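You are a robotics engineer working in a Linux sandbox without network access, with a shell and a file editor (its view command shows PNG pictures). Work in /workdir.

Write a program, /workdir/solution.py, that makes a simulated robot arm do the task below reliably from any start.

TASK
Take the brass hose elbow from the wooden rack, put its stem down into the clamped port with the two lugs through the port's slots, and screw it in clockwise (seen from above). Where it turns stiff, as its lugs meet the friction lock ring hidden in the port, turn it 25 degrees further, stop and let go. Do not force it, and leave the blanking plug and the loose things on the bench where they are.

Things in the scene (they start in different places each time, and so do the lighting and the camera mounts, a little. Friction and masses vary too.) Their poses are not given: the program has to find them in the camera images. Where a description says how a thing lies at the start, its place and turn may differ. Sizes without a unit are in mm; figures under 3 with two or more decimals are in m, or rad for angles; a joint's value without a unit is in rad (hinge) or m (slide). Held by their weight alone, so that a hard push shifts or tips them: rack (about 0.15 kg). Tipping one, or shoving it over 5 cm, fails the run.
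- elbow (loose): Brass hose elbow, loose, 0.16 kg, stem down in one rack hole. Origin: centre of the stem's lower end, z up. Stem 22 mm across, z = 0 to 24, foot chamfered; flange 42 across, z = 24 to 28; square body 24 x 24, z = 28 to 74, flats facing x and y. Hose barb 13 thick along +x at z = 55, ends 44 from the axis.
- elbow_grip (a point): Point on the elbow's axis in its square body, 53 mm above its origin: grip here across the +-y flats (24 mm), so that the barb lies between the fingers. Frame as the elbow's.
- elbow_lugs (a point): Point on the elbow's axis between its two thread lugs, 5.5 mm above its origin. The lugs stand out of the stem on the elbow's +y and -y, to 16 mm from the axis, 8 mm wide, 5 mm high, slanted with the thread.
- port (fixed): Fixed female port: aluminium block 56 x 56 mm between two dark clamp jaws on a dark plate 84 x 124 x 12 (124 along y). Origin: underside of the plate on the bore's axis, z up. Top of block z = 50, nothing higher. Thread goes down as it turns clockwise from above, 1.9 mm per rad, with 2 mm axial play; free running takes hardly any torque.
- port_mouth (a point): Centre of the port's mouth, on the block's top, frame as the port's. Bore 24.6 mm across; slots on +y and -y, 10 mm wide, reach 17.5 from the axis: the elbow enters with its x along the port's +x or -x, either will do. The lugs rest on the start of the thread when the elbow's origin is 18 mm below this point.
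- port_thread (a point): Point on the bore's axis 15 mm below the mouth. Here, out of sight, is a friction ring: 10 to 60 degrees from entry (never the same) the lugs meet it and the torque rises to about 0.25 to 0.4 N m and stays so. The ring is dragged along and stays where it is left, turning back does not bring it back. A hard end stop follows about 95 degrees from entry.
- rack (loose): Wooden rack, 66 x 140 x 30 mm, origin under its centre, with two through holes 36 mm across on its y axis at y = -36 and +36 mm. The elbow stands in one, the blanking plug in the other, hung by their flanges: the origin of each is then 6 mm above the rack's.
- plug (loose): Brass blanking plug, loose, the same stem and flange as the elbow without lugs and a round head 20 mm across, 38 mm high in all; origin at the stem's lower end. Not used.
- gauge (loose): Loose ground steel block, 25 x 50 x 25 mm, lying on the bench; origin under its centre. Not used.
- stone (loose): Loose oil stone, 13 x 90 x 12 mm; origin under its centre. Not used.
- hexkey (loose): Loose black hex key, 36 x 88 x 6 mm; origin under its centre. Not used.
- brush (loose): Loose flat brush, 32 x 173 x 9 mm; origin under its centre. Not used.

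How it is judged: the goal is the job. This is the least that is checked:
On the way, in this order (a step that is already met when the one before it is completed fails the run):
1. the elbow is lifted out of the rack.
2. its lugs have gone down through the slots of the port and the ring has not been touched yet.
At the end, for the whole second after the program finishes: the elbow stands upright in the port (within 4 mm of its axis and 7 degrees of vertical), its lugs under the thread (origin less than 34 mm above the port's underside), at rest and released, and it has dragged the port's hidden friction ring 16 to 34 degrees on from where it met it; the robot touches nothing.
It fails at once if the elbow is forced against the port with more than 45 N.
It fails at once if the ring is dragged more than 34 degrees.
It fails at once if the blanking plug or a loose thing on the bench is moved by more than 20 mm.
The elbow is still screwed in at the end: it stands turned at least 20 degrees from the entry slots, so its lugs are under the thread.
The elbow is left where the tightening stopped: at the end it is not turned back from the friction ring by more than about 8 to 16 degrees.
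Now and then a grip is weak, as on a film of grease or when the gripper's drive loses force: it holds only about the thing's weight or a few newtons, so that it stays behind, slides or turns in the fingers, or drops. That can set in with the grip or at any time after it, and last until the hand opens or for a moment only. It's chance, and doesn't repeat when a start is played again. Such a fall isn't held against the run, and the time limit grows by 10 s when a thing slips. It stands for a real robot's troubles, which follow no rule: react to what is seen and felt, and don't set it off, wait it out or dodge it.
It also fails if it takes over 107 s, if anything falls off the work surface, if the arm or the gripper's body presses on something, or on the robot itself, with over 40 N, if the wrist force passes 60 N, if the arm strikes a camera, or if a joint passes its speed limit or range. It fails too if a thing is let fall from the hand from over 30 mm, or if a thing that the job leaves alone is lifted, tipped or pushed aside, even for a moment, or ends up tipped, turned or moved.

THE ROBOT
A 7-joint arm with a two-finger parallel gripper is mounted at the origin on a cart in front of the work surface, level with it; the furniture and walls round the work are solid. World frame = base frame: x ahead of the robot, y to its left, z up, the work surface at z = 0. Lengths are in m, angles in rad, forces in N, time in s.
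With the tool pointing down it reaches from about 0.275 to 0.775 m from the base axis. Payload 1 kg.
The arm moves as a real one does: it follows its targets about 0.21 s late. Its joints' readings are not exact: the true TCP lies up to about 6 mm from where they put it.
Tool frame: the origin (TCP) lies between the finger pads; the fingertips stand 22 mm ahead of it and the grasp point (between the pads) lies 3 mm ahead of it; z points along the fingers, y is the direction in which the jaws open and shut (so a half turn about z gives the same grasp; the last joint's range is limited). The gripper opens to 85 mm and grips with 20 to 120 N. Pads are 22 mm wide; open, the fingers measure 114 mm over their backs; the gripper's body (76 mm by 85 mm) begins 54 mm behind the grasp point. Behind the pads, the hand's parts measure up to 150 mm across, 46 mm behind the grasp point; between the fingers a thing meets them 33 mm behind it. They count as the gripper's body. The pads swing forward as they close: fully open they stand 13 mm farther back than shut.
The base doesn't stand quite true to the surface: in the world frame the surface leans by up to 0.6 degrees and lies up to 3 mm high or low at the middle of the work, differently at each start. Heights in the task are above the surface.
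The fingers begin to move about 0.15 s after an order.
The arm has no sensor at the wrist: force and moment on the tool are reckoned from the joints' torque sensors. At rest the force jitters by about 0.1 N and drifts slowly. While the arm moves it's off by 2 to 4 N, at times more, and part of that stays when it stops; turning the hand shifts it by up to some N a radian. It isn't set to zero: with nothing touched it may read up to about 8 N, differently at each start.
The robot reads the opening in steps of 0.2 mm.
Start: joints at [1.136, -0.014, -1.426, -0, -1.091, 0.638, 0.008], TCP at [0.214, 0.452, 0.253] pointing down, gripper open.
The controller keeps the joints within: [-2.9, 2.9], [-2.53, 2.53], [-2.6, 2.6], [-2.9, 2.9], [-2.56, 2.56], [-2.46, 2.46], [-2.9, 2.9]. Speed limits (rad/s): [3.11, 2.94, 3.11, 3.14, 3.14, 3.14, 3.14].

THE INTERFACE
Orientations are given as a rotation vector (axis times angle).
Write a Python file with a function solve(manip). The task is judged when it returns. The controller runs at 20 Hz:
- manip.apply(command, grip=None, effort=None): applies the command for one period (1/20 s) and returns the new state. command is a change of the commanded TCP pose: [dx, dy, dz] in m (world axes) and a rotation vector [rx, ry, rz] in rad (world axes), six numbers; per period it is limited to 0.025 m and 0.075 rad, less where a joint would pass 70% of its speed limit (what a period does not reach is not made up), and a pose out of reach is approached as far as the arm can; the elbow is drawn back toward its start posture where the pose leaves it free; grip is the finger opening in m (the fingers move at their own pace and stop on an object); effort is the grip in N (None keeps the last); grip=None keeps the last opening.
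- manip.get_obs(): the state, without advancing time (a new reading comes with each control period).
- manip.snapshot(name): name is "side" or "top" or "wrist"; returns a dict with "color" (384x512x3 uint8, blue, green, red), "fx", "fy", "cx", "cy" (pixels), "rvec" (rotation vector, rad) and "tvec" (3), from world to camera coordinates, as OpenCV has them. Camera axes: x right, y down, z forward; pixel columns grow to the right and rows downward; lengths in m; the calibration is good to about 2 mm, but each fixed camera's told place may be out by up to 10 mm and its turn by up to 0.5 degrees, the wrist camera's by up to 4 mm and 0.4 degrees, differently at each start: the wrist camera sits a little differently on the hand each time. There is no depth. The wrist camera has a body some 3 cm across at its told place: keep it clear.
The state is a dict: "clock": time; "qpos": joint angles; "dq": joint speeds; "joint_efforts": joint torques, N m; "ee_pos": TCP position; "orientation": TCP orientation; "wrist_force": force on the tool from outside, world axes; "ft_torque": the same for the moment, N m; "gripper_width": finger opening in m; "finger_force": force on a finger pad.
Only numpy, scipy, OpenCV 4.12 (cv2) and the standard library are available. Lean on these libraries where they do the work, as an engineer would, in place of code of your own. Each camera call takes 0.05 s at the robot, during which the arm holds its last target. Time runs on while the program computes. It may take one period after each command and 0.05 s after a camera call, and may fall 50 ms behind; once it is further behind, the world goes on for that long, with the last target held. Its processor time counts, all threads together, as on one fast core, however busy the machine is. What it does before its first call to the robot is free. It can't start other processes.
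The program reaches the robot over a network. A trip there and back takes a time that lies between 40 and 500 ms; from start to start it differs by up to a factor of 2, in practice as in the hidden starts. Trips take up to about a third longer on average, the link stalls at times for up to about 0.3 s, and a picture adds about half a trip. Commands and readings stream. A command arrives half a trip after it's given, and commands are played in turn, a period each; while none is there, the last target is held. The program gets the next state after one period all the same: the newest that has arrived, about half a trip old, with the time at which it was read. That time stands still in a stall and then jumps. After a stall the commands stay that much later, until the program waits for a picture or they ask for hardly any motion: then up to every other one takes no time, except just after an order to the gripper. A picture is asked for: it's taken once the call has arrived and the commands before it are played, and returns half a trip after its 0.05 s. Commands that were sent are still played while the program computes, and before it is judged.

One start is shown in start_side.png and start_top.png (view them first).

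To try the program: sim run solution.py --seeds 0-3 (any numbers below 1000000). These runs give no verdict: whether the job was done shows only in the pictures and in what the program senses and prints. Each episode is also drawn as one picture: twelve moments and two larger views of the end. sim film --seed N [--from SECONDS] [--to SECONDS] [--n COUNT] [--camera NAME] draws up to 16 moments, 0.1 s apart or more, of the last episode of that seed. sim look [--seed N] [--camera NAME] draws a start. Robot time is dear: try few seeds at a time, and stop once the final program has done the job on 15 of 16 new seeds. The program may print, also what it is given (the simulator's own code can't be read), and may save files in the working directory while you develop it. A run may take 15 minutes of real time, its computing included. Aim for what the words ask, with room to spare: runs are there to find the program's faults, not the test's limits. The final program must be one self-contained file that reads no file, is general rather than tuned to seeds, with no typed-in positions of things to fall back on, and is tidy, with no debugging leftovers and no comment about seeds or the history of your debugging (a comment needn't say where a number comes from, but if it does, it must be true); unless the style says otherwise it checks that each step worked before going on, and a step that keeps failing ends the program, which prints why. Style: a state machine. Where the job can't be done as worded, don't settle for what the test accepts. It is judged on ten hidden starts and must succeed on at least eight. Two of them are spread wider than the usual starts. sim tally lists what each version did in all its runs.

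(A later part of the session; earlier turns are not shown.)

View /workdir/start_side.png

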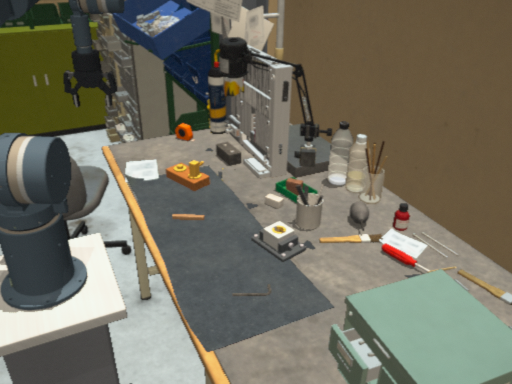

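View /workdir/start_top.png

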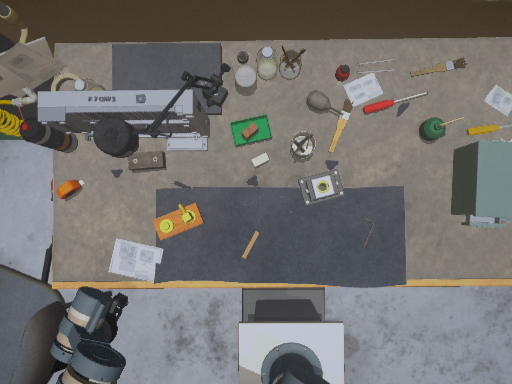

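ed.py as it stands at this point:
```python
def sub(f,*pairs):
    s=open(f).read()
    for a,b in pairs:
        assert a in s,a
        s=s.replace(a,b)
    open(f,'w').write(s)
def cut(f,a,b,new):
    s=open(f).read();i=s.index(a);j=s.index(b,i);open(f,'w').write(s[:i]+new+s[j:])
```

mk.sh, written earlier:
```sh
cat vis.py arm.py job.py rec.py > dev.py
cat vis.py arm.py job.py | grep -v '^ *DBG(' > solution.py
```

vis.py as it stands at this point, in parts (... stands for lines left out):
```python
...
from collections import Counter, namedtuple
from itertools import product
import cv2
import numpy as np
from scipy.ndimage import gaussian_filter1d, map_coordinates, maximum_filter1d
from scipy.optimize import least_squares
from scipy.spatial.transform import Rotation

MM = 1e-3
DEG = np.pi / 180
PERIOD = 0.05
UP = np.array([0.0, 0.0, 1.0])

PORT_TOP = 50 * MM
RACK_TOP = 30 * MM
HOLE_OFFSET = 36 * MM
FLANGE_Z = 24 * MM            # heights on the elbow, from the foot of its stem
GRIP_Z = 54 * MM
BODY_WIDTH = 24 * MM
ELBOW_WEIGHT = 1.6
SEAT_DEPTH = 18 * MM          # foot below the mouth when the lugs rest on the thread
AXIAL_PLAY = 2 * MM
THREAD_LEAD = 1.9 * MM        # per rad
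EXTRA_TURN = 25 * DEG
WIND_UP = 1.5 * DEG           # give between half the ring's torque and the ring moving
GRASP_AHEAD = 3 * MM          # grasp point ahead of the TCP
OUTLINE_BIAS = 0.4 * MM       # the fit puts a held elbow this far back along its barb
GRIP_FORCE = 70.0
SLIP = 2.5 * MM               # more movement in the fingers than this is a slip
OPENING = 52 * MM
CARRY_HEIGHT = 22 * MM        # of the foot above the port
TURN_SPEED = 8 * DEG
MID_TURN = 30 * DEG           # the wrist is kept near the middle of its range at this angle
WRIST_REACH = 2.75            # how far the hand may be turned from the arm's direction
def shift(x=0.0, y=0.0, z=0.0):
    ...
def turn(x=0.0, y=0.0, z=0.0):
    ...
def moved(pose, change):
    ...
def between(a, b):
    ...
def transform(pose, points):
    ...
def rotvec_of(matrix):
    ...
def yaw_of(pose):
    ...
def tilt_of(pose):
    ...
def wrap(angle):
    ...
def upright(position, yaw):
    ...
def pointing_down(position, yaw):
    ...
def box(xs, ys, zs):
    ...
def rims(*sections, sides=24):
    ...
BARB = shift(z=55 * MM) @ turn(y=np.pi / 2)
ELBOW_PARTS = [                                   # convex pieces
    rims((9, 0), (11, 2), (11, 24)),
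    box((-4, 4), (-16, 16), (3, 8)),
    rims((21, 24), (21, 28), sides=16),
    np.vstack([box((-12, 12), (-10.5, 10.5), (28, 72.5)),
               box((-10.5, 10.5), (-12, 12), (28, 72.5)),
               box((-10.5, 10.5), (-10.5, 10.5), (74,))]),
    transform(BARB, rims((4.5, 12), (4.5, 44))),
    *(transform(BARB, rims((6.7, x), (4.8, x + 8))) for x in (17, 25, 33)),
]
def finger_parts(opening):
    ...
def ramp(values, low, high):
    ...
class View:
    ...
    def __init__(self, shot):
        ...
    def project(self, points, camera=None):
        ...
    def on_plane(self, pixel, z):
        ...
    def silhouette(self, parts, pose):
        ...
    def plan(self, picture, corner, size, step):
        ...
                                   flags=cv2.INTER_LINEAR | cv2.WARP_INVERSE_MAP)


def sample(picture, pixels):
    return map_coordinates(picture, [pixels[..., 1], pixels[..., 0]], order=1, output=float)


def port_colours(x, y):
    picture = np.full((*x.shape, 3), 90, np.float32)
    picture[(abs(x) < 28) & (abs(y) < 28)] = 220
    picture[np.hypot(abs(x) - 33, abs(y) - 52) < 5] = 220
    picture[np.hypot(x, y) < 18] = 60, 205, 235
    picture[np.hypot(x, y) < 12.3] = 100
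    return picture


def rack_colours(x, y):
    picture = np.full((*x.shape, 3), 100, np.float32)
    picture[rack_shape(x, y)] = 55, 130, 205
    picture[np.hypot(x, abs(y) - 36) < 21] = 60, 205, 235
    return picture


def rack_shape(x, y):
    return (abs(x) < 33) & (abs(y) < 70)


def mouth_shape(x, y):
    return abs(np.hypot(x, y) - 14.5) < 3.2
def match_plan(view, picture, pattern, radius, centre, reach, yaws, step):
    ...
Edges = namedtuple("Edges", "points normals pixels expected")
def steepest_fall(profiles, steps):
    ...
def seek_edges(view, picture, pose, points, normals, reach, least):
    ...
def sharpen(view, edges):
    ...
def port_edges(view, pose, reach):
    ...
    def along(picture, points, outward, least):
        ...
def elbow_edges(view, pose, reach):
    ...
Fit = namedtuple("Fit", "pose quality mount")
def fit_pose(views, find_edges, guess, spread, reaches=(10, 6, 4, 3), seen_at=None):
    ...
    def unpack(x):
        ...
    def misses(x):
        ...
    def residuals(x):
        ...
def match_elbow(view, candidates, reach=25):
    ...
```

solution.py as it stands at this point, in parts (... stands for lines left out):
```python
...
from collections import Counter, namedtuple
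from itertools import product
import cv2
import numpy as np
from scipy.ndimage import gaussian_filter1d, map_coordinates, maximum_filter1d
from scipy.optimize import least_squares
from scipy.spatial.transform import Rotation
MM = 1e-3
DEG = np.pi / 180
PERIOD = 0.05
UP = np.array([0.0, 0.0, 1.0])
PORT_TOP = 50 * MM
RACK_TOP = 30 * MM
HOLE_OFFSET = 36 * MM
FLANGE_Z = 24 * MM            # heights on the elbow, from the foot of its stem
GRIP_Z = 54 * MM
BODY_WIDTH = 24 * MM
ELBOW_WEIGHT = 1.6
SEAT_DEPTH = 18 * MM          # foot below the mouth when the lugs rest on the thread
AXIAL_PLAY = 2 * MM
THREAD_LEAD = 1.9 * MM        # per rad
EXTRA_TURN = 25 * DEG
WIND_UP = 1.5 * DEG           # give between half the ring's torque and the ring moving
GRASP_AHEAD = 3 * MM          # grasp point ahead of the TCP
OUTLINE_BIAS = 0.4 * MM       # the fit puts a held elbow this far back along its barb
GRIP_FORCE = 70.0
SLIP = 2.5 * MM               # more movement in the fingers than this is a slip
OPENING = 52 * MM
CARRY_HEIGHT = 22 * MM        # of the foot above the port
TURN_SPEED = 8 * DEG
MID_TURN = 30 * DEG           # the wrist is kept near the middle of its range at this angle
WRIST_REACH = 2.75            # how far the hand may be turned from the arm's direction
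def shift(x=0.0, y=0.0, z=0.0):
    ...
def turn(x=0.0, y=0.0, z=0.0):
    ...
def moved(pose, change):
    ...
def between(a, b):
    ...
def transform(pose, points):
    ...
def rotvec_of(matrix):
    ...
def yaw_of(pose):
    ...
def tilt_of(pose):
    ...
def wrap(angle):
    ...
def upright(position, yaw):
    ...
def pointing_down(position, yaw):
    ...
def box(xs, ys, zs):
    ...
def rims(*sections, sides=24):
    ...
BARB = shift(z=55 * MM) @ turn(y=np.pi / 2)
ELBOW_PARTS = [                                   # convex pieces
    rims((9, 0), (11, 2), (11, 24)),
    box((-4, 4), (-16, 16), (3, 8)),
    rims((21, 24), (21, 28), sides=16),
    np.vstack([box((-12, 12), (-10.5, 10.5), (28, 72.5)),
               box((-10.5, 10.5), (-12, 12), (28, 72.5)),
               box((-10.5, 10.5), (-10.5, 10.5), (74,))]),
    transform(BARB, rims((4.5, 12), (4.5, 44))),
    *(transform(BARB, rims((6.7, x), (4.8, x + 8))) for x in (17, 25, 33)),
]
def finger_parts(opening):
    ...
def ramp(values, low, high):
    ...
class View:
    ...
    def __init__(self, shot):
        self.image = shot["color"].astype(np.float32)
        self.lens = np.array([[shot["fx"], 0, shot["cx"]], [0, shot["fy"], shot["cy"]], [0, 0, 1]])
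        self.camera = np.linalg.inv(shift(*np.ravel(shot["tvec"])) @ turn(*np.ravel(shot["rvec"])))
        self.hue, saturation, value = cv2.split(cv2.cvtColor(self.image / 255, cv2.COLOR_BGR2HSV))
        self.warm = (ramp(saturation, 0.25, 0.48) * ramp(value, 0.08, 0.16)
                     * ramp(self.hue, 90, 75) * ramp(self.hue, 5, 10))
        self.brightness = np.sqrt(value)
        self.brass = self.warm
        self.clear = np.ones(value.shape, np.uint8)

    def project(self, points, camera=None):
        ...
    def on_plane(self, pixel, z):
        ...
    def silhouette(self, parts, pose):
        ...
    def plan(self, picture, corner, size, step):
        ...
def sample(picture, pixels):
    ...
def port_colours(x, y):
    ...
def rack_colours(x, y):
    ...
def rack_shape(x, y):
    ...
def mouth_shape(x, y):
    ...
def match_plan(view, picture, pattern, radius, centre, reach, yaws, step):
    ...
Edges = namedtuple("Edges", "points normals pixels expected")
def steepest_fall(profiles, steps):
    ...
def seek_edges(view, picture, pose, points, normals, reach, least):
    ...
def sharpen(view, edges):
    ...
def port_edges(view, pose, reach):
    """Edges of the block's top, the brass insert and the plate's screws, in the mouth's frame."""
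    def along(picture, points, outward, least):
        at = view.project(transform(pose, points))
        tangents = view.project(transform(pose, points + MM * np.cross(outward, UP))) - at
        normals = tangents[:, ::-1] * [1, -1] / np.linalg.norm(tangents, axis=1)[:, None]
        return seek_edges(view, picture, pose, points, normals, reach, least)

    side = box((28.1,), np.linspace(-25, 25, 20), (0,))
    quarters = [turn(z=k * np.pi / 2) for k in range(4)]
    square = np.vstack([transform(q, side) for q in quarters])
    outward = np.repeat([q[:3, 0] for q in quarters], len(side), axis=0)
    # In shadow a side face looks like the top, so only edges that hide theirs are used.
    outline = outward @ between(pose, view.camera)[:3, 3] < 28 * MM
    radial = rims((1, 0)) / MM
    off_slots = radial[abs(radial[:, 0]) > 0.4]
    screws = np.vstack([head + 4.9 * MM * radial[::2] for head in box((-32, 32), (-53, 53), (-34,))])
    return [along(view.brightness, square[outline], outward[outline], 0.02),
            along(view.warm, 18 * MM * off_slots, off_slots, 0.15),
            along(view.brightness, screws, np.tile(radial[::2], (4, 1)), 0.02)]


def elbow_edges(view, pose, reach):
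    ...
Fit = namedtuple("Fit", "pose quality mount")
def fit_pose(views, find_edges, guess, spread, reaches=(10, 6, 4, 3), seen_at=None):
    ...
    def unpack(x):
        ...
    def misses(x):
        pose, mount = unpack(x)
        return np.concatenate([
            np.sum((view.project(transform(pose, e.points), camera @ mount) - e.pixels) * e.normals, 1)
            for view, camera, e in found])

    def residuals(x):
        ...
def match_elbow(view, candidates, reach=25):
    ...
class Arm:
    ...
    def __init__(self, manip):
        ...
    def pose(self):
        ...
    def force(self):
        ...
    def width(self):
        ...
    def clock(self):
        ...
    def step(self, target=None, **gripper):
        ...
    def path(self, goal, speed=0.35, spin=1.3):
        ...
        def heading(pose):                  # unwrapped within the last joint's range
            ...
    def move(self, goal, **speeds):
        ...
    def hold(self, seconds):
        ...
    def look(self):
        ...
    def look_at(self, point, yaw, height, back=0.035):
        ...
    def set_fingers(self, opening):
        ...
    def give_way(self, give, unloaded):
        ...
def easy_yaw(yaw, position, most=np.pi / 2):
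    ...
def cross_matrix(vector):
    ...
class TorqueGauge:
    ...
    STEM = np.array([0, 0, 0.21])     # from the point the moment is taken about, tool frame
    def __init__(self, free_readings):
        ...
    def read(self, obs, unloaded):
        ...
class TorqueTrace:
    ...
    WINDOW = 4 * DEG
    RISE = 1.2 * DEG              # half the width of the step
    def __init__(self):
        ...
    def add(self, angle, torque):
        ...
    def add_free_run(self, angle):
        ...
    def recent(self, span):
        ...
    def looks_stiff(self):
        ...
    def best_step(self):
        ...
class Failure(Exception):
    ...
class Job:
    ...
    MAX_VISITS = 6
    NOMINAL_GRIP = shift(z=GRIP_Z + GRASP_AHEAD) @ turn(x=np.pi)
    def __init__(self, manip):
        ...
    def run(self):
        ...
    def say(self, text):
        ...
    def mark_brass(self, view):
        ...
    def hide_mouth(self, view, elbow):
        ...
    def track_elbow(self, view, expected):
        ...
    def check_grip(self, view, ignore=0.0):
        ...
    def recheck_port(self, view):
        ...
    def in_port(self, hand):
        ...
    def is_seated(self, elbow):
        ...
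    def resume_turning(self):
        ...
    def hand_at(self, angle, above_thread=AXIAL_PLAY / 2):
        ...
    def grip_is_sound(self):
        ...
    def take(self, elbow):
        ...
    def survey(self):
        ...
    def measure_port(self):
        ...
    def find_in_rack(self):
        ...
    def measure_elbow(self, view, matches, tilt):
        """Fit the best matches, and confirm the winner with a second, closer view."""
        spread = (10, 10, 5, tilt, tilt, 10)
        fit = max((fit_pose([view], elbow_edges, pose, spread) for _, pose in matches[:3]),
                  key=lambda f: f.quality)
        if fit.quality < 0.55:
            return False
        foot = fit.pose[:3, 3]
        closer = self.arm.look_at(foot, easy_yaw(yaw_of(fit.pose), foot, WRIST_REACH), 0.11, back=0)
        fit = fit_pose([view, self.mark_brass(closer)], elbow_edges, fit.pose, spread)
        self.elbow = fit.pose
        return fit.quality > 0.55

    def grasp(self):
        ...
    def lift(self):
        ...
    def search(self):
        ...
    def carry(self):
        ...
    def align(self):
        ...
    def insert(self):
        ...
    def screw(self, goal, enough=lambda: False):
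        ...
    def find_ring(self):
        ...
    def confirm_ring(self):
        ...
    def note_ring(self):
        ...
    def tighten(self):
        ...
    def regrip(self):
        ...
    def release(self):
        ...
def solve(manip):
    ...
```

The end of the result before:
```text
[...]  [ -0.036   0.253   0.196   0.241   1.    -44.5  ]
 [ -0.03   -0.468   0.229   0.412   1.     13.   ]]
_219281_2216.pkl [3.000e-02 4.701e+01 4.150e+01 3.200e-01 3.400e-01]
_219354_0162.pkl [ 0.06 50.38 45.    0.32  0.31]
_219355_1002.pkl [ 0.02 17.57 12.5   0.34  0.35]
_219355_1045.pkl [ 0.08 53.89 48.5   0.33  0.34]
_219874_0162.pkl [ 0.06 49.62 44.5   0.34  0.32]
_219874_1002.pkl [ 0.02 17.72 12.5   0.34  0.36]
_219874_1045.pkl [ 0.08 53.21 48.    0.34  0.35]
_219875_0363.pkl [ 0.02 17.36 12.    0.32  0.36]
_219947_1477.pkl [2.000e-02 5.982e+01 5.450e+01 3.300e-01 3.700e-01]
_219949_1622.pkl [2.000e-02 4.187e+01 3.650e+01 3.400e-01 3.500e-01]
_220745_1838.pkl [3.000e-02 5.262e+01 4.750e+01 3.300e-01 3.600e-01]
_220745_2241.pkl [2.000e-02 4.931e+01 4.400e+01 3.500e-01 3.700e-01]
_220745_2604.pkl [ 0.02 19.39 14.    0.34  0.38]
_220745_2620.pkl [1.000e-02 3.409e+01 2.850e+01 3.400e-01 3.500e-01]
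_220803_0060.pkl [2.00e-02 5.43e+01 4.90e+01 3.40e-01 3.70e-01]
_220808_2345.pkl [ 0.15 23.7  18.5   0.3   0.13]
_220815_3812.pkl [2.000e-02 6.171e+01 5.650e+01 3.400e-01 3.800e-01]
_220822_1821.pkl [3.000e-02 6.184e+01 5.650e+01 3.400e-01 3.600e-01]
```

```bash
cd /workdir; python3 - <<'E'
from ed import *
sub('job.py',("fit.quality < 0.55","fit.quality < 0.72"),("fit.quality > 0.55","fit.quality > 0.72"))
E
sh mk.sh; awk 'length>100{print FILENAME": "FNR}' solution.py; sed -n '/^# -* robot/,$p' solution.py
```

```text
solution.py: 274
solution.py: 323
solution.py: 701
solution.py: 712
# ---------------------------------------------------------------- robot

class Arm:
    """Keeps track of the commanded pose and wraps the streaming interface."""

    def __init__(self, manip):
        self.manip = manip
        camera = View(manip.snapshot("wrist")).camera
        self.obs = manip.get_obs()
        self.target = self.pose
        self.told_mount = between(self.pose, camera)
        self.mount_error = np.eye(4)
        self.readings = []

    @property
    def pose(self):
        return shift(*self.obs["ee_pos"]) @ turn(*self.obs["orientation"])

    @property
    def force(self):
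        return np.array(self.obs["wrist_force"])

    @property
    def width(self):
        return self.obs["gripper_width"]

    @property
    def clock(self):
        return self.obs["clock"]

    def step(self, target=None, **gripper):
        """One period toward the target, never asking for more than the controller grants."""
        target = self.target if target is None else target
        travel = target[:3, 3] - self.target[:3, 3]
        twist = rotvec_of(between(self.target, target))
        share = 1 / max(1, np.linalg.norm(travel) / 0.02, np.linalg.norm(twist) / 0.07)
        self.obs = self.manip.apply(share * np.r_[travel, self.target[:3, :3] @ twist], **gripper)
        self.target = shift(*share * travel) @ self.target @ turn(*share * twist)
        self.readings.append(self.obs)

    def path(self, goal, speed=0.35, spin=1.3):
        """Poses, one a period, of a smooth straight move with the given peak speeds."""
        def heading(pose):                  # unwrapped within the last joint's range
            outward = np.arctan2(pose[1, 3], pose[0, 3])
            return outward + wrap(yaw_of(pose) - outward)

        start = self.target
        travel = goal[:3, 3] - start[:3, 3]
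        swing = start[2, :3] * (heading(goal) - heading(start))
        tilt = rotvec_of(between(start @ turn(*swing), goal))
        distance, angle = np.linalg.norm(travel), np.linalg.norm(swing + tilt)
        duration = max(1.5 * distance / speed, 1.5 * angle / spin, np.sqrt(4 * distance), 0.2)
        u = np.linspace(0, 1, int(duration / PERIOD) + 2)[1:]
        return [shift(*s * travel) @ start @ turn(*s * swing) @ turn(*s * tilt)
                for s in u * u * (3 - 2 * u)]

    def move(self, goal, **speeds):
        for pose in self.path(goal, **speeds):
            self.step(pose)

    def hold(self, seconds):
        for _ in range(round(seconds / PERIOD)):
            self.step()

    def look(self):
        """Let the arm come to rest and take a wrist picture; the readings are current after it."""
        self.hold(0.35)
        view = View(self.manip.snapshot("wrist"))
        self.obs = self.manip.get_obs()
        view.hand = view.camera @ np.linalg.inv(self.told_mount)
        view.camera = view.camera @ self.mount_error
        view.clear = 1 - view.silhouette(finger_parts(self.width), view.hand)
        return view

    def look_at(self, point, yaw, height, back=0.035):
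        """Look with the TCP `height` above the point and `back` short of it."""
        self.move(pointing_down(point + height * UP, yaw) @ shift(-back))
        view = self.look()
        # At rest in free air, the gap between target and reading is a standing error.
        self.target = shift(*(self.target - self.pose)[:3, 3] / 2) @ self.pose
        return view

    def set_fingers(self, opening):
        self.step(grip=opening, effort=GRIP_FORCE)
        self.hold(0.5)

    def give_way(self, give, unloaded):
        """Update a small offset away from the load; a spring, since the joints stick."""
        load = self.force - unloaded
        excess = np.clip(load - np.clip(load, -2, 2), -12, 12)
        return give + (0.08 * MM * excess - give) * PERIOD / 1.5


def easy_yaw(yaw, position, most=np.pi / 2):
    """The yaw, or its opposite if the yaw is more than `most` off the arm's direction."""
    return yaw if abs(wrap(yaw - np.arctan2(position[1], position[0]))) < most else yaw + np.pi


def cross_matrix(vector):
    return np.cross(np.eye(3), vector)


class TorqueGauge:
    """Turning torque on the held elbow.

    The error of the moment reading is the error of the force reading acting on a lever
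    that is fixed in the hand, and can exceed the ring's torque. The lever is found from
    readings taken in free air; the six channels are then blended so that neither this
    error nor a real side load on the stem passes for a torque.
    """

    STEM = np.array([0, 0, 0.21])     # from the point the moment is taken about, tool frame

    def __init__(self, free_readings):
        rows = [-cross_matrix(obs["wrist_force"]) @ turn(*obs["orientation"])[:3, :3]
                for obs in free_readings]
        moments = np.concatenate([obs["ft_torque"] for obs in free_readings])
        self.lever = np.linalg.lstsq(np.vstack(rows), moments, rcond=None)[0]
        error = np.r_[np.eye(3), cross_matrix(self.lever)] * 2.0
        side_load = np.r_[np.eye(3), cross_matrix(self.STEM)] * (1.2, 1.2, 6.0)
        rest = np.diag([0.05, 0.05, 0.05, 0.03, 0.03, 0.01])
        weights = np.linalg.solve(sum(m @ m.T for m in (error, side_load, rest)), np.eye(6)[5])
        self.weights = -weights / weights[5]
        self.doubt = weights[5] ** -0.5

    def read(self, obs, unloaded):
        """Torque that resists a clockwise turn, given the force reading without contact."""
        force, moment, offset = (np.array([obs["wrist_force"], obs["ft_torque"], unloaded])
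                                 @ turn(*obs["orientation"])[:3, :3])
        return self.weights @ np.r_[force - offset, moment - np.cross(self.lever, offset)]


class TorqueTrace:
    """Turning torque against angle, searched for the step where the lugs meet the ring."""

    WINDOW = 4 * DEG
    RISE = 1.2 * DEG              # half the width of the step

    def __init__(self):
        self.angles, self.torques = [0.0], [0.0]
        self.earliest = 6 * DEG

    def add(self, angle, torque):
        if angle > self.angles[-1] + 0.15 * DEG:
            self.angles.append(angle)
            self.torques.append(torque)

    def add_free_run(self, angle):
        """The elbow has run down the thread by its own weight, so without torque."""
        for at in np.arange(self.angles[-1], angle, 0.4 * DEG):
            self.add(at, 0.0)

    def recent(self, span):
        """Torques over the last `span` of angle."""
        return np.array(self.torques)[np.array(self.angles) > self.angles[-1] - span]

    def looks_stiff(self):
        """Whether the torque has stepped up, or shows any load that lasts."""
        at, height = self.best_step()
        stepped = height > 0.13 and self.angles[-1] > at + 5 * DEG
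        loaded = (self.angles[-1] > self.earliest + 8 * DEG
                  and np.mean(abs(self.recent(8 * DEG)) > 0.15) > 0.8)
        return stepped or loaded

    def best_step(self):
        """(angle, height) of the most distinct rise so far."""
        angles, torques = np.array(self.angles), np.array(self.torques)
        best = (0.0, np.inf, 0.0)
        for at in np.arange(self.earliest, angles[-1] - self.RISE, 0.5 * DEG):
            off = angles - at
            near = abs(off) < self.WINDOW
            shape = ramp(off[near], -self.RISE, self.RISE)
            if shape.size < 4 or np.ptp(shape) < 0.8:
                continue
            shape -= shape.mean()
            match = shape @ torques[near]
            best = max(best, (match / np.linalg.norm(shape), at, match / (shape @ shape)))
        return best[1:]


# ---------------------------------------------------------------- state machine

class Failure(Exception):
    """The job cannot go on."""


class Job:
    """Each state is a method that does one step, checks it and returns the next state."""

    MAX_VISITS = 6
    NOMINAL_GRIP = shift(z=GRIP_Z + GRASP_AHEAD) @ turn(x=np.pi)

    def __init__(self, manip):
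        self.arm = Arm(manip)
        self.visits = Counter()
        self.port = None          # the mouth, its x the way the barb points on entry
        self.rack = None          # centre of its top
        self.wood_hue = None
        self.elbow = None         # where it last stood free
        self.grip = None          # the elbow's pose in the tool frame
        self.unloaded = None      # force reading with the held elbow touching nothing
        self.seat = SEAT_DEPTH + MM     # depth read with the lugs pressed on the thread
        self.slipped = False      # whether the present grip has been seen to slip
        self.gauge = None
        self.trace = TorqueTrace()
        self.ring = None          # angle from entry at which the ring was met

    def run(self):
        state = self.survey
        try:
            while state:
                self.visits[state] += 1
                if self.visits[state] > self.MAX_VISITS:
                    raise Failure(f"step '{state.__name__}' keeps failing")
                state = state()
        except Failure as failure:
            self.say(f"giving up: {failure}")

    def say(self, text):
        print(f"{self.arm.clock:5.1f} s  {text}")

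    # ------------------------------------------------------------ sensing

    def mark_brass(self, view):
        view.brass = view.warm * ramp(view.hue, self.wood_hue + 2, self.wood_hue + 9)
        return view

    def hide_mouth(self, view, elbow):
        """Keep the port's brass insert from being taken for a part of the elbow."""
        behind = cv2.dilate(view.silhouette(ELBOW_PARTS, elbow), None)
        view.clear[view.silhouette([rims((18, 0))], self.port) > behind] = 0

    def track_elbow(self, view, expected):
        """The elbow's pose near where it is expected, allowing for a slip; None if not seen."""
        self.mark_brass(view)
        self.hide_mouth(view, expected)
        fit = fit_pose([view], elbow_edges, expected, (2, 1, 3, 0.5, 2, 1))
        if fit.quality < 0.85:
            slips = [expected @ shift(z=GRIP_Z) @ turn(y=pitch * DEG) @ shift(z=slide * MM - GRIP_Z)
                     for slide, pitch in product(range(-30, 13, 6), range(-24, 33, 8))]
            twists = [expected @ turn(z=yaw * DEG) @ turn(y=lean * DEG)
                      for yaw, lean in product(range(-42, 31, 6), (0, 5, 10))]
            fits = [fit_pose([view], elbow_edges, pose, (5, 5, 5, 2, 6, 4), (12, 8, 5, 3, 3))
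                    for group in (slips, twists) for _, pose in match_elbow(view, group)[:3]]
            fit = max([fit, *fits], key=lambda f: f.quality)
        return fit.pose if fit.quality > 0.6 else None

    def check_grip(self, view, ignore=0.0):
        """How far the elbow has moved in the hand, or None if it is gone.

        The grip is updated unless the change is less than `ignore`.
        """
        if self.arm.width < BODY_WIDTH - 4 * MM:
            return None
        elbow = self.track_elbow(view, view.hand @ self.grip @ shift(-OUTLINE_BIAS))
        if elbow is None:
            return None
        grip = between(view.hand, elbow) @ shift(OUTLINE_BIAS)
        ends = np.array([[0, 0, 0], [44 * MM, 0, GRIP_Z]])
        slip = np.linalg.norm(transform(grip, ends) - transform(self.grip, ends), axis=1).max()
        if slip > SLIP:
            self.slipped = True
        if slip > ignore:
            self.grip = grip
        return slip

    def recheck_port(self, view):
        """Measure the port past the held elbow, which takes out the play in the arm's joints."""
        view.clear &= 1 - view.silhouette(ELBOW_PARTS, view.hand @ self.grip)
        fit = fit_pose([view], port_edges, self.port, (2, 2, 0.1, 0.01, 0.01, 0.3), (8, 4, 3))
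        if fit.quality > 0.6:
            self.port = fit.pose

    def in_port(self, hand):
        """Depth of the foot and clockwise angle from entry, for a pose of the hand."""
        elbow = between(self.port, hand @ self.grip)
        return -elbow[2, 3], -yaw_of(elbow)

    def is_seated(self, elbow):
        foot = between(self.port, elbow)[:3, 3]
        return np.linalg.norm(foot[:2]) < 6 * MM and -foot[2] > SEAT_DEPTH - 2 * MM

    def resume_turning(self):
        if self.ring is not None:
            return self.tighten
        self.trace.add_free_run(self.in_port(self.arm.pose)[1] - DEG)
        return self.find_ring

    def hand_at(self, angle, above_thread=AXIAL_PLAY / 2):
        depth = self.seat + THREAD_LEAD * angle - above_thread
        return self.port @ upright(-depth * UP, -angle) @ np.linalg.inv(self.grip)

    def grip_is_sound(self):
        return (abs(self.arm.width - BODY_WIDTH + MM) < 1.5 * MM and not self.slipped
                and self.arm.obs["finger_force"] > 0.7 * GRIP_FORCE)

    def take(self, elbow):
        """Close the open hand on the flats, the barb toward the camera if the wrist allows."""
        yaw = yaw_of(elbow)
        flip = turn(z=easy_yaw(yaw, elbow[:3, 3], WRIST_REACH) - yaw)
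        hand = elbow @ flip @ np.linalg.inv(self.NOMINAL_GRIP)
        self.grip = between(hand, elbow)
        self.unloaded = self.arm.force - ELBOW_WEIGHT * UP
        self.arm.move(hand, speed=0.1, spin=0.6)
        self.arm.set_fingers(0)
        seen = self.check_grip(self.arm.look()) is not None
        self.slipped = False
        return seen and self.grip_is_sound()

    # ------------------------------------------------------------ states

    def survey(self):
        top = View(self.arm.manip.snapshot("top"))
        yaws = np.arange(-90, 90, 6) * DEG
        (port_score, self.port), (rack_score, self.rack) = (
            match_plan(top, top.image, colours, radius, (0.5, 0, z), (0.28, 0.6), yaws, 3 * MM)
            for colours, radius, z in ((port_colours, 0.075, PORT_TOP),
                                       (rack_colours, 0.085, RACK_TOP)))
        if min(port_score, rack_score) < 0.45:
            self.say("rack or port not found in the top picture")
            return self.survey
        self.arm.step(grip=OPENING, effort=GRIP_FORCE)
        return self.measure_port

    def measure_port(self):
        """Views with the hand turned three ways tell the port's place from the camera's error."""
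        centre = self.port[:3, 3]
        yaw = easy_yaw(yaw_of(self.port), centre)
        extra = 0.02 * (self.visits[self.measure_port] - 1)
        views, poses = [], []
        for swing, height in ((1.1, 0.12), (0, 0.08), (-1.2, 0.10)):
            view = self.arm.look_at(centre, yaw + swing, height + extra)
            _, guess = match_plan(view, view.warm, mouth_shape, 0.027, (*centre[:2], PORT_TOP),
                                  (0.04, 0.04), [yaw], MM)
            pose = fit_pose([view], port_edges, guess, (3, 3, 4, 0.3, 0.3, 4), (8, 5, 3)).pose
            centre, yaw = pose[:3, 3], yaw_of(pose)
            views.append(view)
            poses.append(pose)
        fit = fit_pose(views, port_edges, upright(centre, yaw), (5, 5, 5, 0.4, 0.4, 2), (4, 3), poses)
        if fit.quality < 0.65:
            self.say("the port's edges do not fit")
            return self.measure_port
        self.port = fit.pose
        self.arm.mount_error = self.arm.mount_error @ fit.mount
        self.gauge = TorqueGauge(self.arm.readings)
        return self.find_in_rack

    def find_in_rack(self):
        centre = self.rack[:3, 3]
        view = self.arm.look_at(centre, easy_yaw(yaw_of(self.rack), centre), 0.12 + 0.005 * self.visits[self.find_in_rack], back=0.05)
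        yaws = yaw_of(self.rack) + np.arange(-8, 9, 2) * DEG
        score, rack = match_plan(view, view.warm, rack_shape, 0.09, centre, (0.04, 0.04), yaws,
                                 1.5 * MM)
        if score < 0.6:
            self.say("the rack is not where the top camera saw it")
            return self.find_in_rack
        self.rack = rack
        wood = view.silhouette([box((-33, 33), (-70, 70), (0,))], rack) * view.warm > 0.5
        self.wood_hue = np.percentile(view.hue[wood], 30)
        hung = [rack @ shift(0, side * HOLE_OFFSET, -FLANGE_Z) @ turn(z=yaw * DEG)
                for side in (-1, 1) for yaw in range(0, 360, 10)]
        if not self.measure_elbow(view, match_elbow(self.mark_brass(view), hung), tilt=0.2):
            self.say("the elbow is not seen standing in the rack")
            return self.find_in_rack
        return self.grasp

    def measure_elbow(self, view, matches, tilt):
        """Fit the best matches, and confirm the winner with a second, closer view."""
        spread = (10, 10, 5, tilt, tilt, 10)
        fit = max((fit_pose([view], elbow_edges, pose, spread) for _, pose in matches[:3]),
                  key=lambda f: f.quality)
        if fit.quality < 0.72:
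            return False
        foot = fit.pose[:3, 3]
        closer = self.arm.look_at(foot, easy_yaw(yaw_of(fit.pose), foot, WRIST_REACH), 0.11, back=0)
        fit = fit_pose([view, self.mark_brass(closer)], elbow_edges, fit.pose, spread)
        self.elbow = fit.pose
        return fit.quality > 0.72

    def grasp(self):
        if not self.take(self.elbow):
            self.say("no firm grip on the flats")
            return self.search
        return self.resume_turning() if self.is_seated(self.elbow) else self.lift

    def lift(self):
        """Lift until the elbow hangs free but is still guided, and see that it came along."""
        arm = self.arm
        start = arm.target
        arm.move(shift(z=12 * MM) @ start, speed=0.03)
        slip = self.check_grip(arm.look())
        if slip is None or not self.grip_is_sound():
            self.say("the grip weakens as the elbow is lifted")
            if slip is not None and slip < 12 * MM:
                arm.move(shift(z=slip) @ start, speed=0.02)
            return self.search
        return self.carry

    def search(self):
        """Let go and find the elbow again, in the port if the hand is there, else in the rack."""
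        arm = self.arm
        arm.set_fingers(OPENING)
        arm.move(shift(z=max(0.15 - arm.target[2, 3], 0)) @ arm.target, speed=0.15)
        if np.linalg.norm(between(self.port, arm.target)[:2, 3]) < 0.06:
            view = self.mark_brass(arm.look_at(self.port[:3, 3], yaw_of(arm.target), 0.12))
            standing = [self.port @ upright(-depth * MM * UP, yaw * DEG)
                        for depth in (5, 19) for yaw in range(0, 360, 10)]
            if self.measure_elbow(view, match_elbow(view, standing), tilt=5):
                return self.grasp
        return self.find_in_rack

    def carry(self):
        """End a little past the mouth, where the flange hides the port's brass from the camera."""
        arm = self.arm
        yaw = yaw_of(self.port @ np.linalg.inv(self.grip)) - MID_TURN
        self.port = self.port @ turn(z=easy_yaw(yaw, self.port[:3, 3]) - yaw)
        goal = self.port @ shift(z=CARRY_HEIGHT) @ np.linalg.inv(self.grip)
        sight = between(self.grip @ shift(z=FLANGE_Z), arm.told_mount)[:3, 3]
        goal = shift(*self.port[:3, :2] @ sight[:2] * (CARRY_HEIGHT + FLANGE_Z) / sight[2]) @ goal
        arm.move(shift(z=goal[2, 3] - arm.target[2, 3]) @ arm.target, speed=0.1)
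        for pose in arm.path(goal, speed=0.3):
            arm.step(pose)
            if arm.width < BODY_WIDTH / 2:
                break
        view = arm.look()
        slip = self.check_grip(view)
        if slip is None:
            self.say("the elbow has fallen from the hand")
            return self.search
        if self.slipped:
            self.say(f"the elbow has slid {slip / MM:.0f} mm in the fingers")
        self.recheck_port(view)
        return self.align

    def align(self):
        arm = self.arm
        arm.move(self.port @ shift(z=4 * MM) @ np.linalg.inv(self.grip), speed=0.05, spin=0.5)
        view = arm.look()
        slip = self.check_grip(view)
        if slip is None:
            self.say("the elbow has fallen from the hand")
            return self.search
        if slip > SLIP:
            return self.regrip if self.is_seated(view.hand @ self.grip) else self.align
        self.recheck_port(view)
        self.unloaded = arm.force
        return self.insert

    def insert(self):
        """Feel down into the port, wiggling where the lugs catch.

        The target leads the arm by little, and by less under load, which bounds the force
        however late the readings are.
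        """
        arm = self.arm
        depth, give, caught = self.in_port(arm.target)[0], np.zeros(3), 0.0
        deadline = arm.clock + 22
        while caught < 6 and arm.width > BODY_WIDTH / 2 and arm.clock < deadline:
            load = arm.force - self.unloaded
            reached = self.in_port(arm.pose)[0]
            seated = load[2] > 5 and reached > SEAT_DEPTH - MM
            if seated or reached > SEAT_DEPTH + 4 * MM or np.linalg.norm(load) > 28:
                break
            caught += PERIOD * (load[2] > 4)
            free_lead = 2.2 - ramp(reached, SEAT_DEPTH - 1.5 * MM, SEAT_DEPTH - 0.5 * MM)
            lead = np.interp(load[2], (2, 9, 14), (free_lead, 0, -1)) * MM
            depth = min(depth + 7 * MM * PERIOD, reached + lead)
            give = arm.give_way(give, self.unloaded) * (1, 1, 0)
            x, y, yaw = min(caught, 1 + caught / 4) * np.sin(caught * np.array([-3.1, 2.2, 4.3]))
            fade = ramp(reached, 12 * MM, 8 * MM)
            elbow = moved(self.port, (fade * x * MM, fade * y * MM / 2, -depth, 0, 0, yaw * DEG))
            arm.step(shift(*give) @ elbow @ np.linalg.inv(self.grip))
        arm.step(shift(z=depth - reached + AXIAL_PLAY / 2) @ arm.target)
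        view = arm.look()
        if self.check_grip(view, ignore=1.5 * MM) is None:
            return self.search
        self.recheck_port(view)
        depth = self.in_port(view.hand)[0]
        if not self.is_seated(view.hand @ self.grip):
            self.say(f"the stem stops {depth / MM:.0f} mm into the port")
            arm.move(shift(z=max(depth, 0) + 10 * MM) @ arm.target, speed=0.03)
            return self.align
        self.say(f"lugs through the slots, foot {depth / MM:.1f} mm deep")
        if seated and not self.slipped:
            self.seat = reached
        return self.find_ring if self.grip_is_sound() else self.regrip

    def screw(self, goal, enough=lambda: False):
        """Follow the thread to an angle, or until `enough`; False if the grip gave way."""
        arm = self.arm
        angle, give = self.in_port(arm.target)[1], np.zeros(3)
        arm.move(self.hand_at(angle), speed=0.01, spin=0.15)
        deadline = arm.clock + abs(goal - angle) / TURN_SPEED + 4
        sound = True
        while arm.clock < deadline:
            reached, torque = self.in_port(arm.pose)[1], self.gauge.read(arm.obs, self.unloaded)
            if self.grip_is_sound():
                self.trace.add(reached, torque)
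            else:
                sound = False
            if (torque > 0.9 + 5 * self.gauge.doubt
                    or np.linalg.norm(arm.force - self.unloaded) > 35):
                arm.set_fingers(OPENING)
                raise Failure("the elbow jams in the thread")
            if angle != goal and (not sound or enough()):
                goal = angle
            if angle == goal and abs(reached - goal) < DEG:
                break
            angle = np.clip(goal, angle - TURN_SPEED * PERIOD, angle + TURN_SPEED * PERIOD)
            give = arm.give_way(give, self.unloaded)
            arm.step(shift(*give) @ self.hand_at(angle))
        slip = self.check_grip(arm.look(), ignore=1.5 * MM)
        held = sound and slip is not None and self.grip_is_sound()
        if not held:
            self.say("the grip gave way while turning")
        return held

    def find_ring(self):
        """Turn until the torque has stepped up and stayed there for some degrees."""
        if not self.screw(70 * DEG, self.trace.looks_stiff):
            return self.regrip
        at, height = self.trace.best_step()
        if height < 0.18 or self.trace.recent(3 * DEG).mean() < 0.17 + 2 * self.gauge.doubt:
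            return self.confirm_ring
        self.note_ring()
        return self.tighten

    def confirm_ring(self):
        """At rest the reading's error stands still, so letting go shows the true torque."""
        arm = self.arm
        held = arm.obs["ft_torque"][2]
        arm.set_fingers(OPENING)
        arm.look()
        if held - arm.obs["ft_torque"][2] > 0.16:
            self.note_ring()
        elif self.trace.angles[-1] > 67 * DEG:
            raise Failure("no stiff point where the ring should be")
        else:
            self.trace.earliest = self.trace.angles[-1] - 2 * DEG
        return self.regrip

    def note_ring(self):
        at, height = self.trace.best_step()
        self.ring = min(at, self.trace.angles[-1])
        self.say(f"ring met {self.ring / DEG:.1f} degrees from entry, {height:.2f} N m")

    def tighten(self):
        goal = max(self.ring + WIND_UP + EXTRA_TURN, self.trace.angles[-1])
        if not self.screw(goal):
            return self.regrip
        return self.release if self.in_port(self.arm.pose)[1] > goal - 2 * DEG else self.tighten

    def regrip(self):
        """The port holds the elbow while the hand opens and takes it squarely again."""
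        arm = self.arm
        arm.set_fingers(OPENING)
        view = arm.look()
        elbow = self.track_elbow(view, view.hand @ self.grip)
        if elbow is None:
            return self.search
        if not self.take(elbow):
            self.say("no firm grip on the flats")
            return self.regrip
        return self.resume_turning()

    def release(self):
        """Ease off and open slowly, so that the elbow neither springs back nor drops."""
        arm = self.arm
        held = arm.pose @ self.grip
        angle = self.in_port(arm.pose)[1]
        turned = angle - self.ring - WIND_UP
        arm.move(self.hand_at(angle - 1.5 * WIND_UP, above_thread=0), spin=0.1)
        arm.hold(0.4)
        for opening in np.linspace(BODY_WIDTH - 2 * MM, BODY_WIDTH + 4 * MM, 20):
            arm.step(grip=opening, effort=20)
        arm.set_fingers(OPENING)
        view = arm.look()
        if arm.width < OPENING - 10 * MM:
            raise Failure("the fingers do not open")
        elbow = self.track_elbow(view, held)
        arm.move(shift(z=0.07) @ arm.target, speed=0.15)
        arm.hold(0.5)
        if elbow is None:
            raise Failure("the elbow is not seen standing in the port")
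        elbow = between(self.port, elbow)
        if tilt_of(elbow) > 7 * DEG or angle + yaw_of(elbow) > 7 * DEG:
            self.say("the elbow has come off the ring")
            return self.search
        if abs(turned - EXTRA_TURN) > 5 * DEG:
            raise Failure(f"the elbow was turned {turned / DEG:.0f} degrees past the ring")
        self.say(f"done: turned {turned / DEG:.1f} degrees past the ring; the elbow rests "
                 f"{-yaw_of(elbow) / DEG:.1f} degrees from entry, {-elbow[2, 3] / MM:.1f} mm deep, "
                 f"leaning {tilt_of(elbow) / DEG:.1f} degrees")
        return None


def solve(manip):
    cv2.setNumThreads(1)
    Job(manip).run()
```

```bash
cd /workdir; python3 - <<'E'
from ed import *
sub('job.py',("upright(centre, yaw), (5, 5, 5, 0.4, 0.4, 2), (4, 3), poses)","upright(centre, yaw), (5, 5, 5, 0.4, 0.4, 2), (4, 3),\n                       seen_at=poses)"),
("        view = self.arm.look_at(centre, easy_yaw(yaw_of(self.rack), centre), 0.12 + 0.005 * self.visits[self.find_in_rack], back","        height = 0.12 + 0.005 * self.visits[self.find_in_rack]\n        view = self.arm.look_at(centre, easy_yaw(yaw_of(self.rack), centre), height, back"),
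('''mm into the port")
''','''mm into the port")
            if self.visits[self.insert] > 1 and depth > 3 * MM and not self.grip_is_sound():
                return self.search
'''),("---- sensing","---- helpers"),
("    def survey(self):\n",'    def survey(self):\n        """Search the bench within the arm\'s reach for port and rack."""\n'),
("    def find_in_rack(self):\n",'    def find_in_rack(self):\n        """Measure the rack, learn the hue of its wood, and find the elbow in either hole."""\n'),
("    def align(self):\n",'    def align(self):\n        """Hold the foot just above the mouth and measure both in one picture."""\n'))
sub('vis.py',("        self.clear = np.ones(value.shape, np.uint8)\n","        self.clear = np.ones(value.shape, np.uint8)     # where edges may be sought\n        self.hand = None                                # tool pose of a wrist picture\n"),
("    screws = np.vstack([head + 4.9 * MM * radial[::2] for head in box((-32, 32), (-53, 53), (-34,))])","    heads = box((-32, 32), (-53, 53), (-34,))\n    screws = np.vstack([head + 4.9 * MM * radial[::2] for head in heads])"),
("camera @ mount) - e.pixels) * e.normals, 1)","camera @ mount) - e.pixels)\n                   * e.normals, axis=1)"))
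E
sh mk.sh; awk 'length>100{print FILENAME": "FNR}' solution.py
for s in $(seq 200 239); do sim look --seed $s --camera top; done | awk '{print $2}' > looks.txt
python3 - <<'E'
from solution import *
import pickle,glob
o,S=pickle.load(open(glob.glob('d/p0*')[0],'rb'));I=[];SC=[]
for f in open('looks.txt').read().split():
    s=dict(S['top']);s['color']=im=cv2.imread(f);v=View(s);Y=np.arange(-90,90,6)*DEG;row=[]
    for c,r,z in ((port_colours,.075,.05),(rack_colours,.085,.03)):
        sc,p=match_plan(v,v.image,c,r,(.5,0,z),(.28,.6),Y,3*MM);q=v.project(p[None,:3,3])[0].astype(int)
        j=v.image.copy();cv2.circle(j,q,32,(100,100,100),-1);row+=[sc,match_plan(v,j,c,r,(.5,0,z),(.28,.6),Y[::2],3*MM)[0]];cv2.circle(im,q,32,(0,255,0) if z>.04 else (255,0,255))
    SC.append(row);I.append(im[130:290,120:420])
SC=np.array(SC);print(SC.min(0),SC.max(0))
cv2.imwrite('m.png',np.vstack([np.hstack(I[i:i+5]) for i in range(0,40,5)]))
E
```

View /workdir/m.png

```text
[0.75195163 0.43542364 0.44018579 0.34326351] [0.92860299 0.66721094 0.95973796 0.46947259]
```

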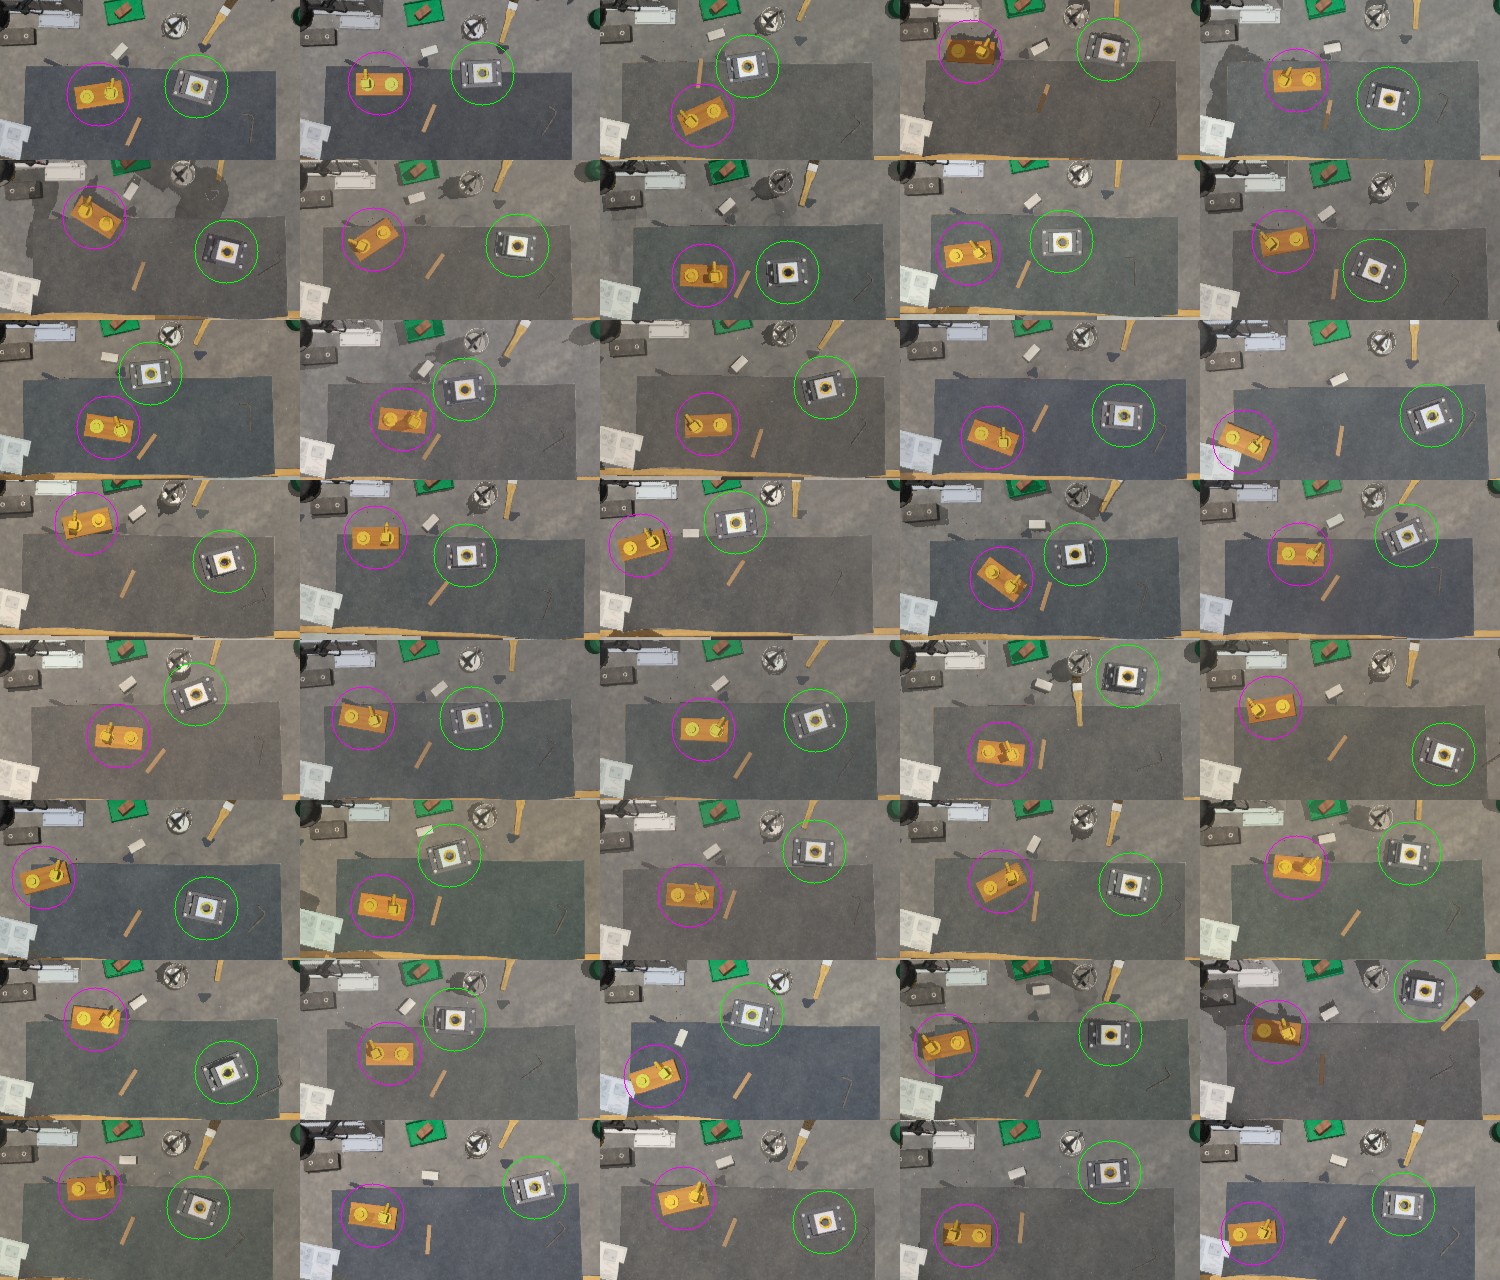

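```bash
cd /workdir; python3 - <<'E'
from ed import *
cut('vis.py','def port_colours','def rack_shape','''def port_looks(x, y):
    """Brightness and warmth of the port from above."""
    light = (np.maximum(abs(x), abs(y)) < 28) & (np.hypot(x, y) > 12.3)
    light |= np.hypot(abs(x) - 32, abs(y) - 53) < 5
    return np.dstack([0.6 + 0.35 * light, 0.6 * mouth_shape(x, y)])


''')
cut('job.py','        (port_score, self.port)','            self.say("rack or port','''        (x, y), reach = WORKSPACE
        port_score, self.port = match_plan(top, np.dstack([top.brightness, 0.6 * top.warm]),
                                           port_looks, 0.07, (x, y, PORT_TOP), reach, yaws, 3 * MM)
        rack_score, self.rack = match_plan(top, top.warm, rack_shape, 0.085, (x, y, RACK_TOP),
                                           reach, yaws, 3 * MM)
        DBG(port_score,rack_score)
        if min(port_score, rack_score) < 0.5:
''')
sub('vis.py',("PORT_TOP = ","WORKSPACE = (0.52, 0.0), (0.26, 0.6)        # middle and half size of the area searched\nPORT_TOP = "))
sub('job.py',("np.arange(-8, 9, 2)","np.arange(-12, 13, 2)"))
E
sh mk.sh; python3 - <<'E'
from solution import *
import pickle,glob
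np.set_printoptions(precision=2,suppress=True,linewidth=150)
o,S=pickle.load(open(glob.glob('d/p0*')[0],'rb'));SC=[]
for f in open('looks.txt').read().split():
    s=dict(S['top']);s['color']=im=cv2.imread(f);v=View(s);Y=np.arange(-90,90,6)*DEG;row=[]
    for p0,c,r,z in ((np.dstack([v.brightness,.6*v.warm]),port_looks,.07,.05),(v.warm,rack_shape,.085,.03)):
        sc,p=match_plan(v,p0,c,r,(.52,0,z),(.26,.6),Y,3*MM);q=v.project(p[None,:3,3])[0].astype(int)
        j=p0.copy();cv2.circle(j,q,32,(.63,0) if z>.04 else 0,-1);row+=[sc,match_plan(v,j,c,r,(.52,0,z),(.26,.6),Y[::2],3*MM)[0],*p[:2,3],yaw_of(p)/DEG]
    SC.append(row)
SC=np.array(SC);print(SC.min(0));print(SC.max(0))
E
```

```text
[  0.78   0.37   0.42  -0.21 -24.     1.     1.     0.36  -0.44 -90.  ]
[  0.92   0.57   0.66   0.1   84.     1.     1.     0.77   0.37 -90.  ]
```

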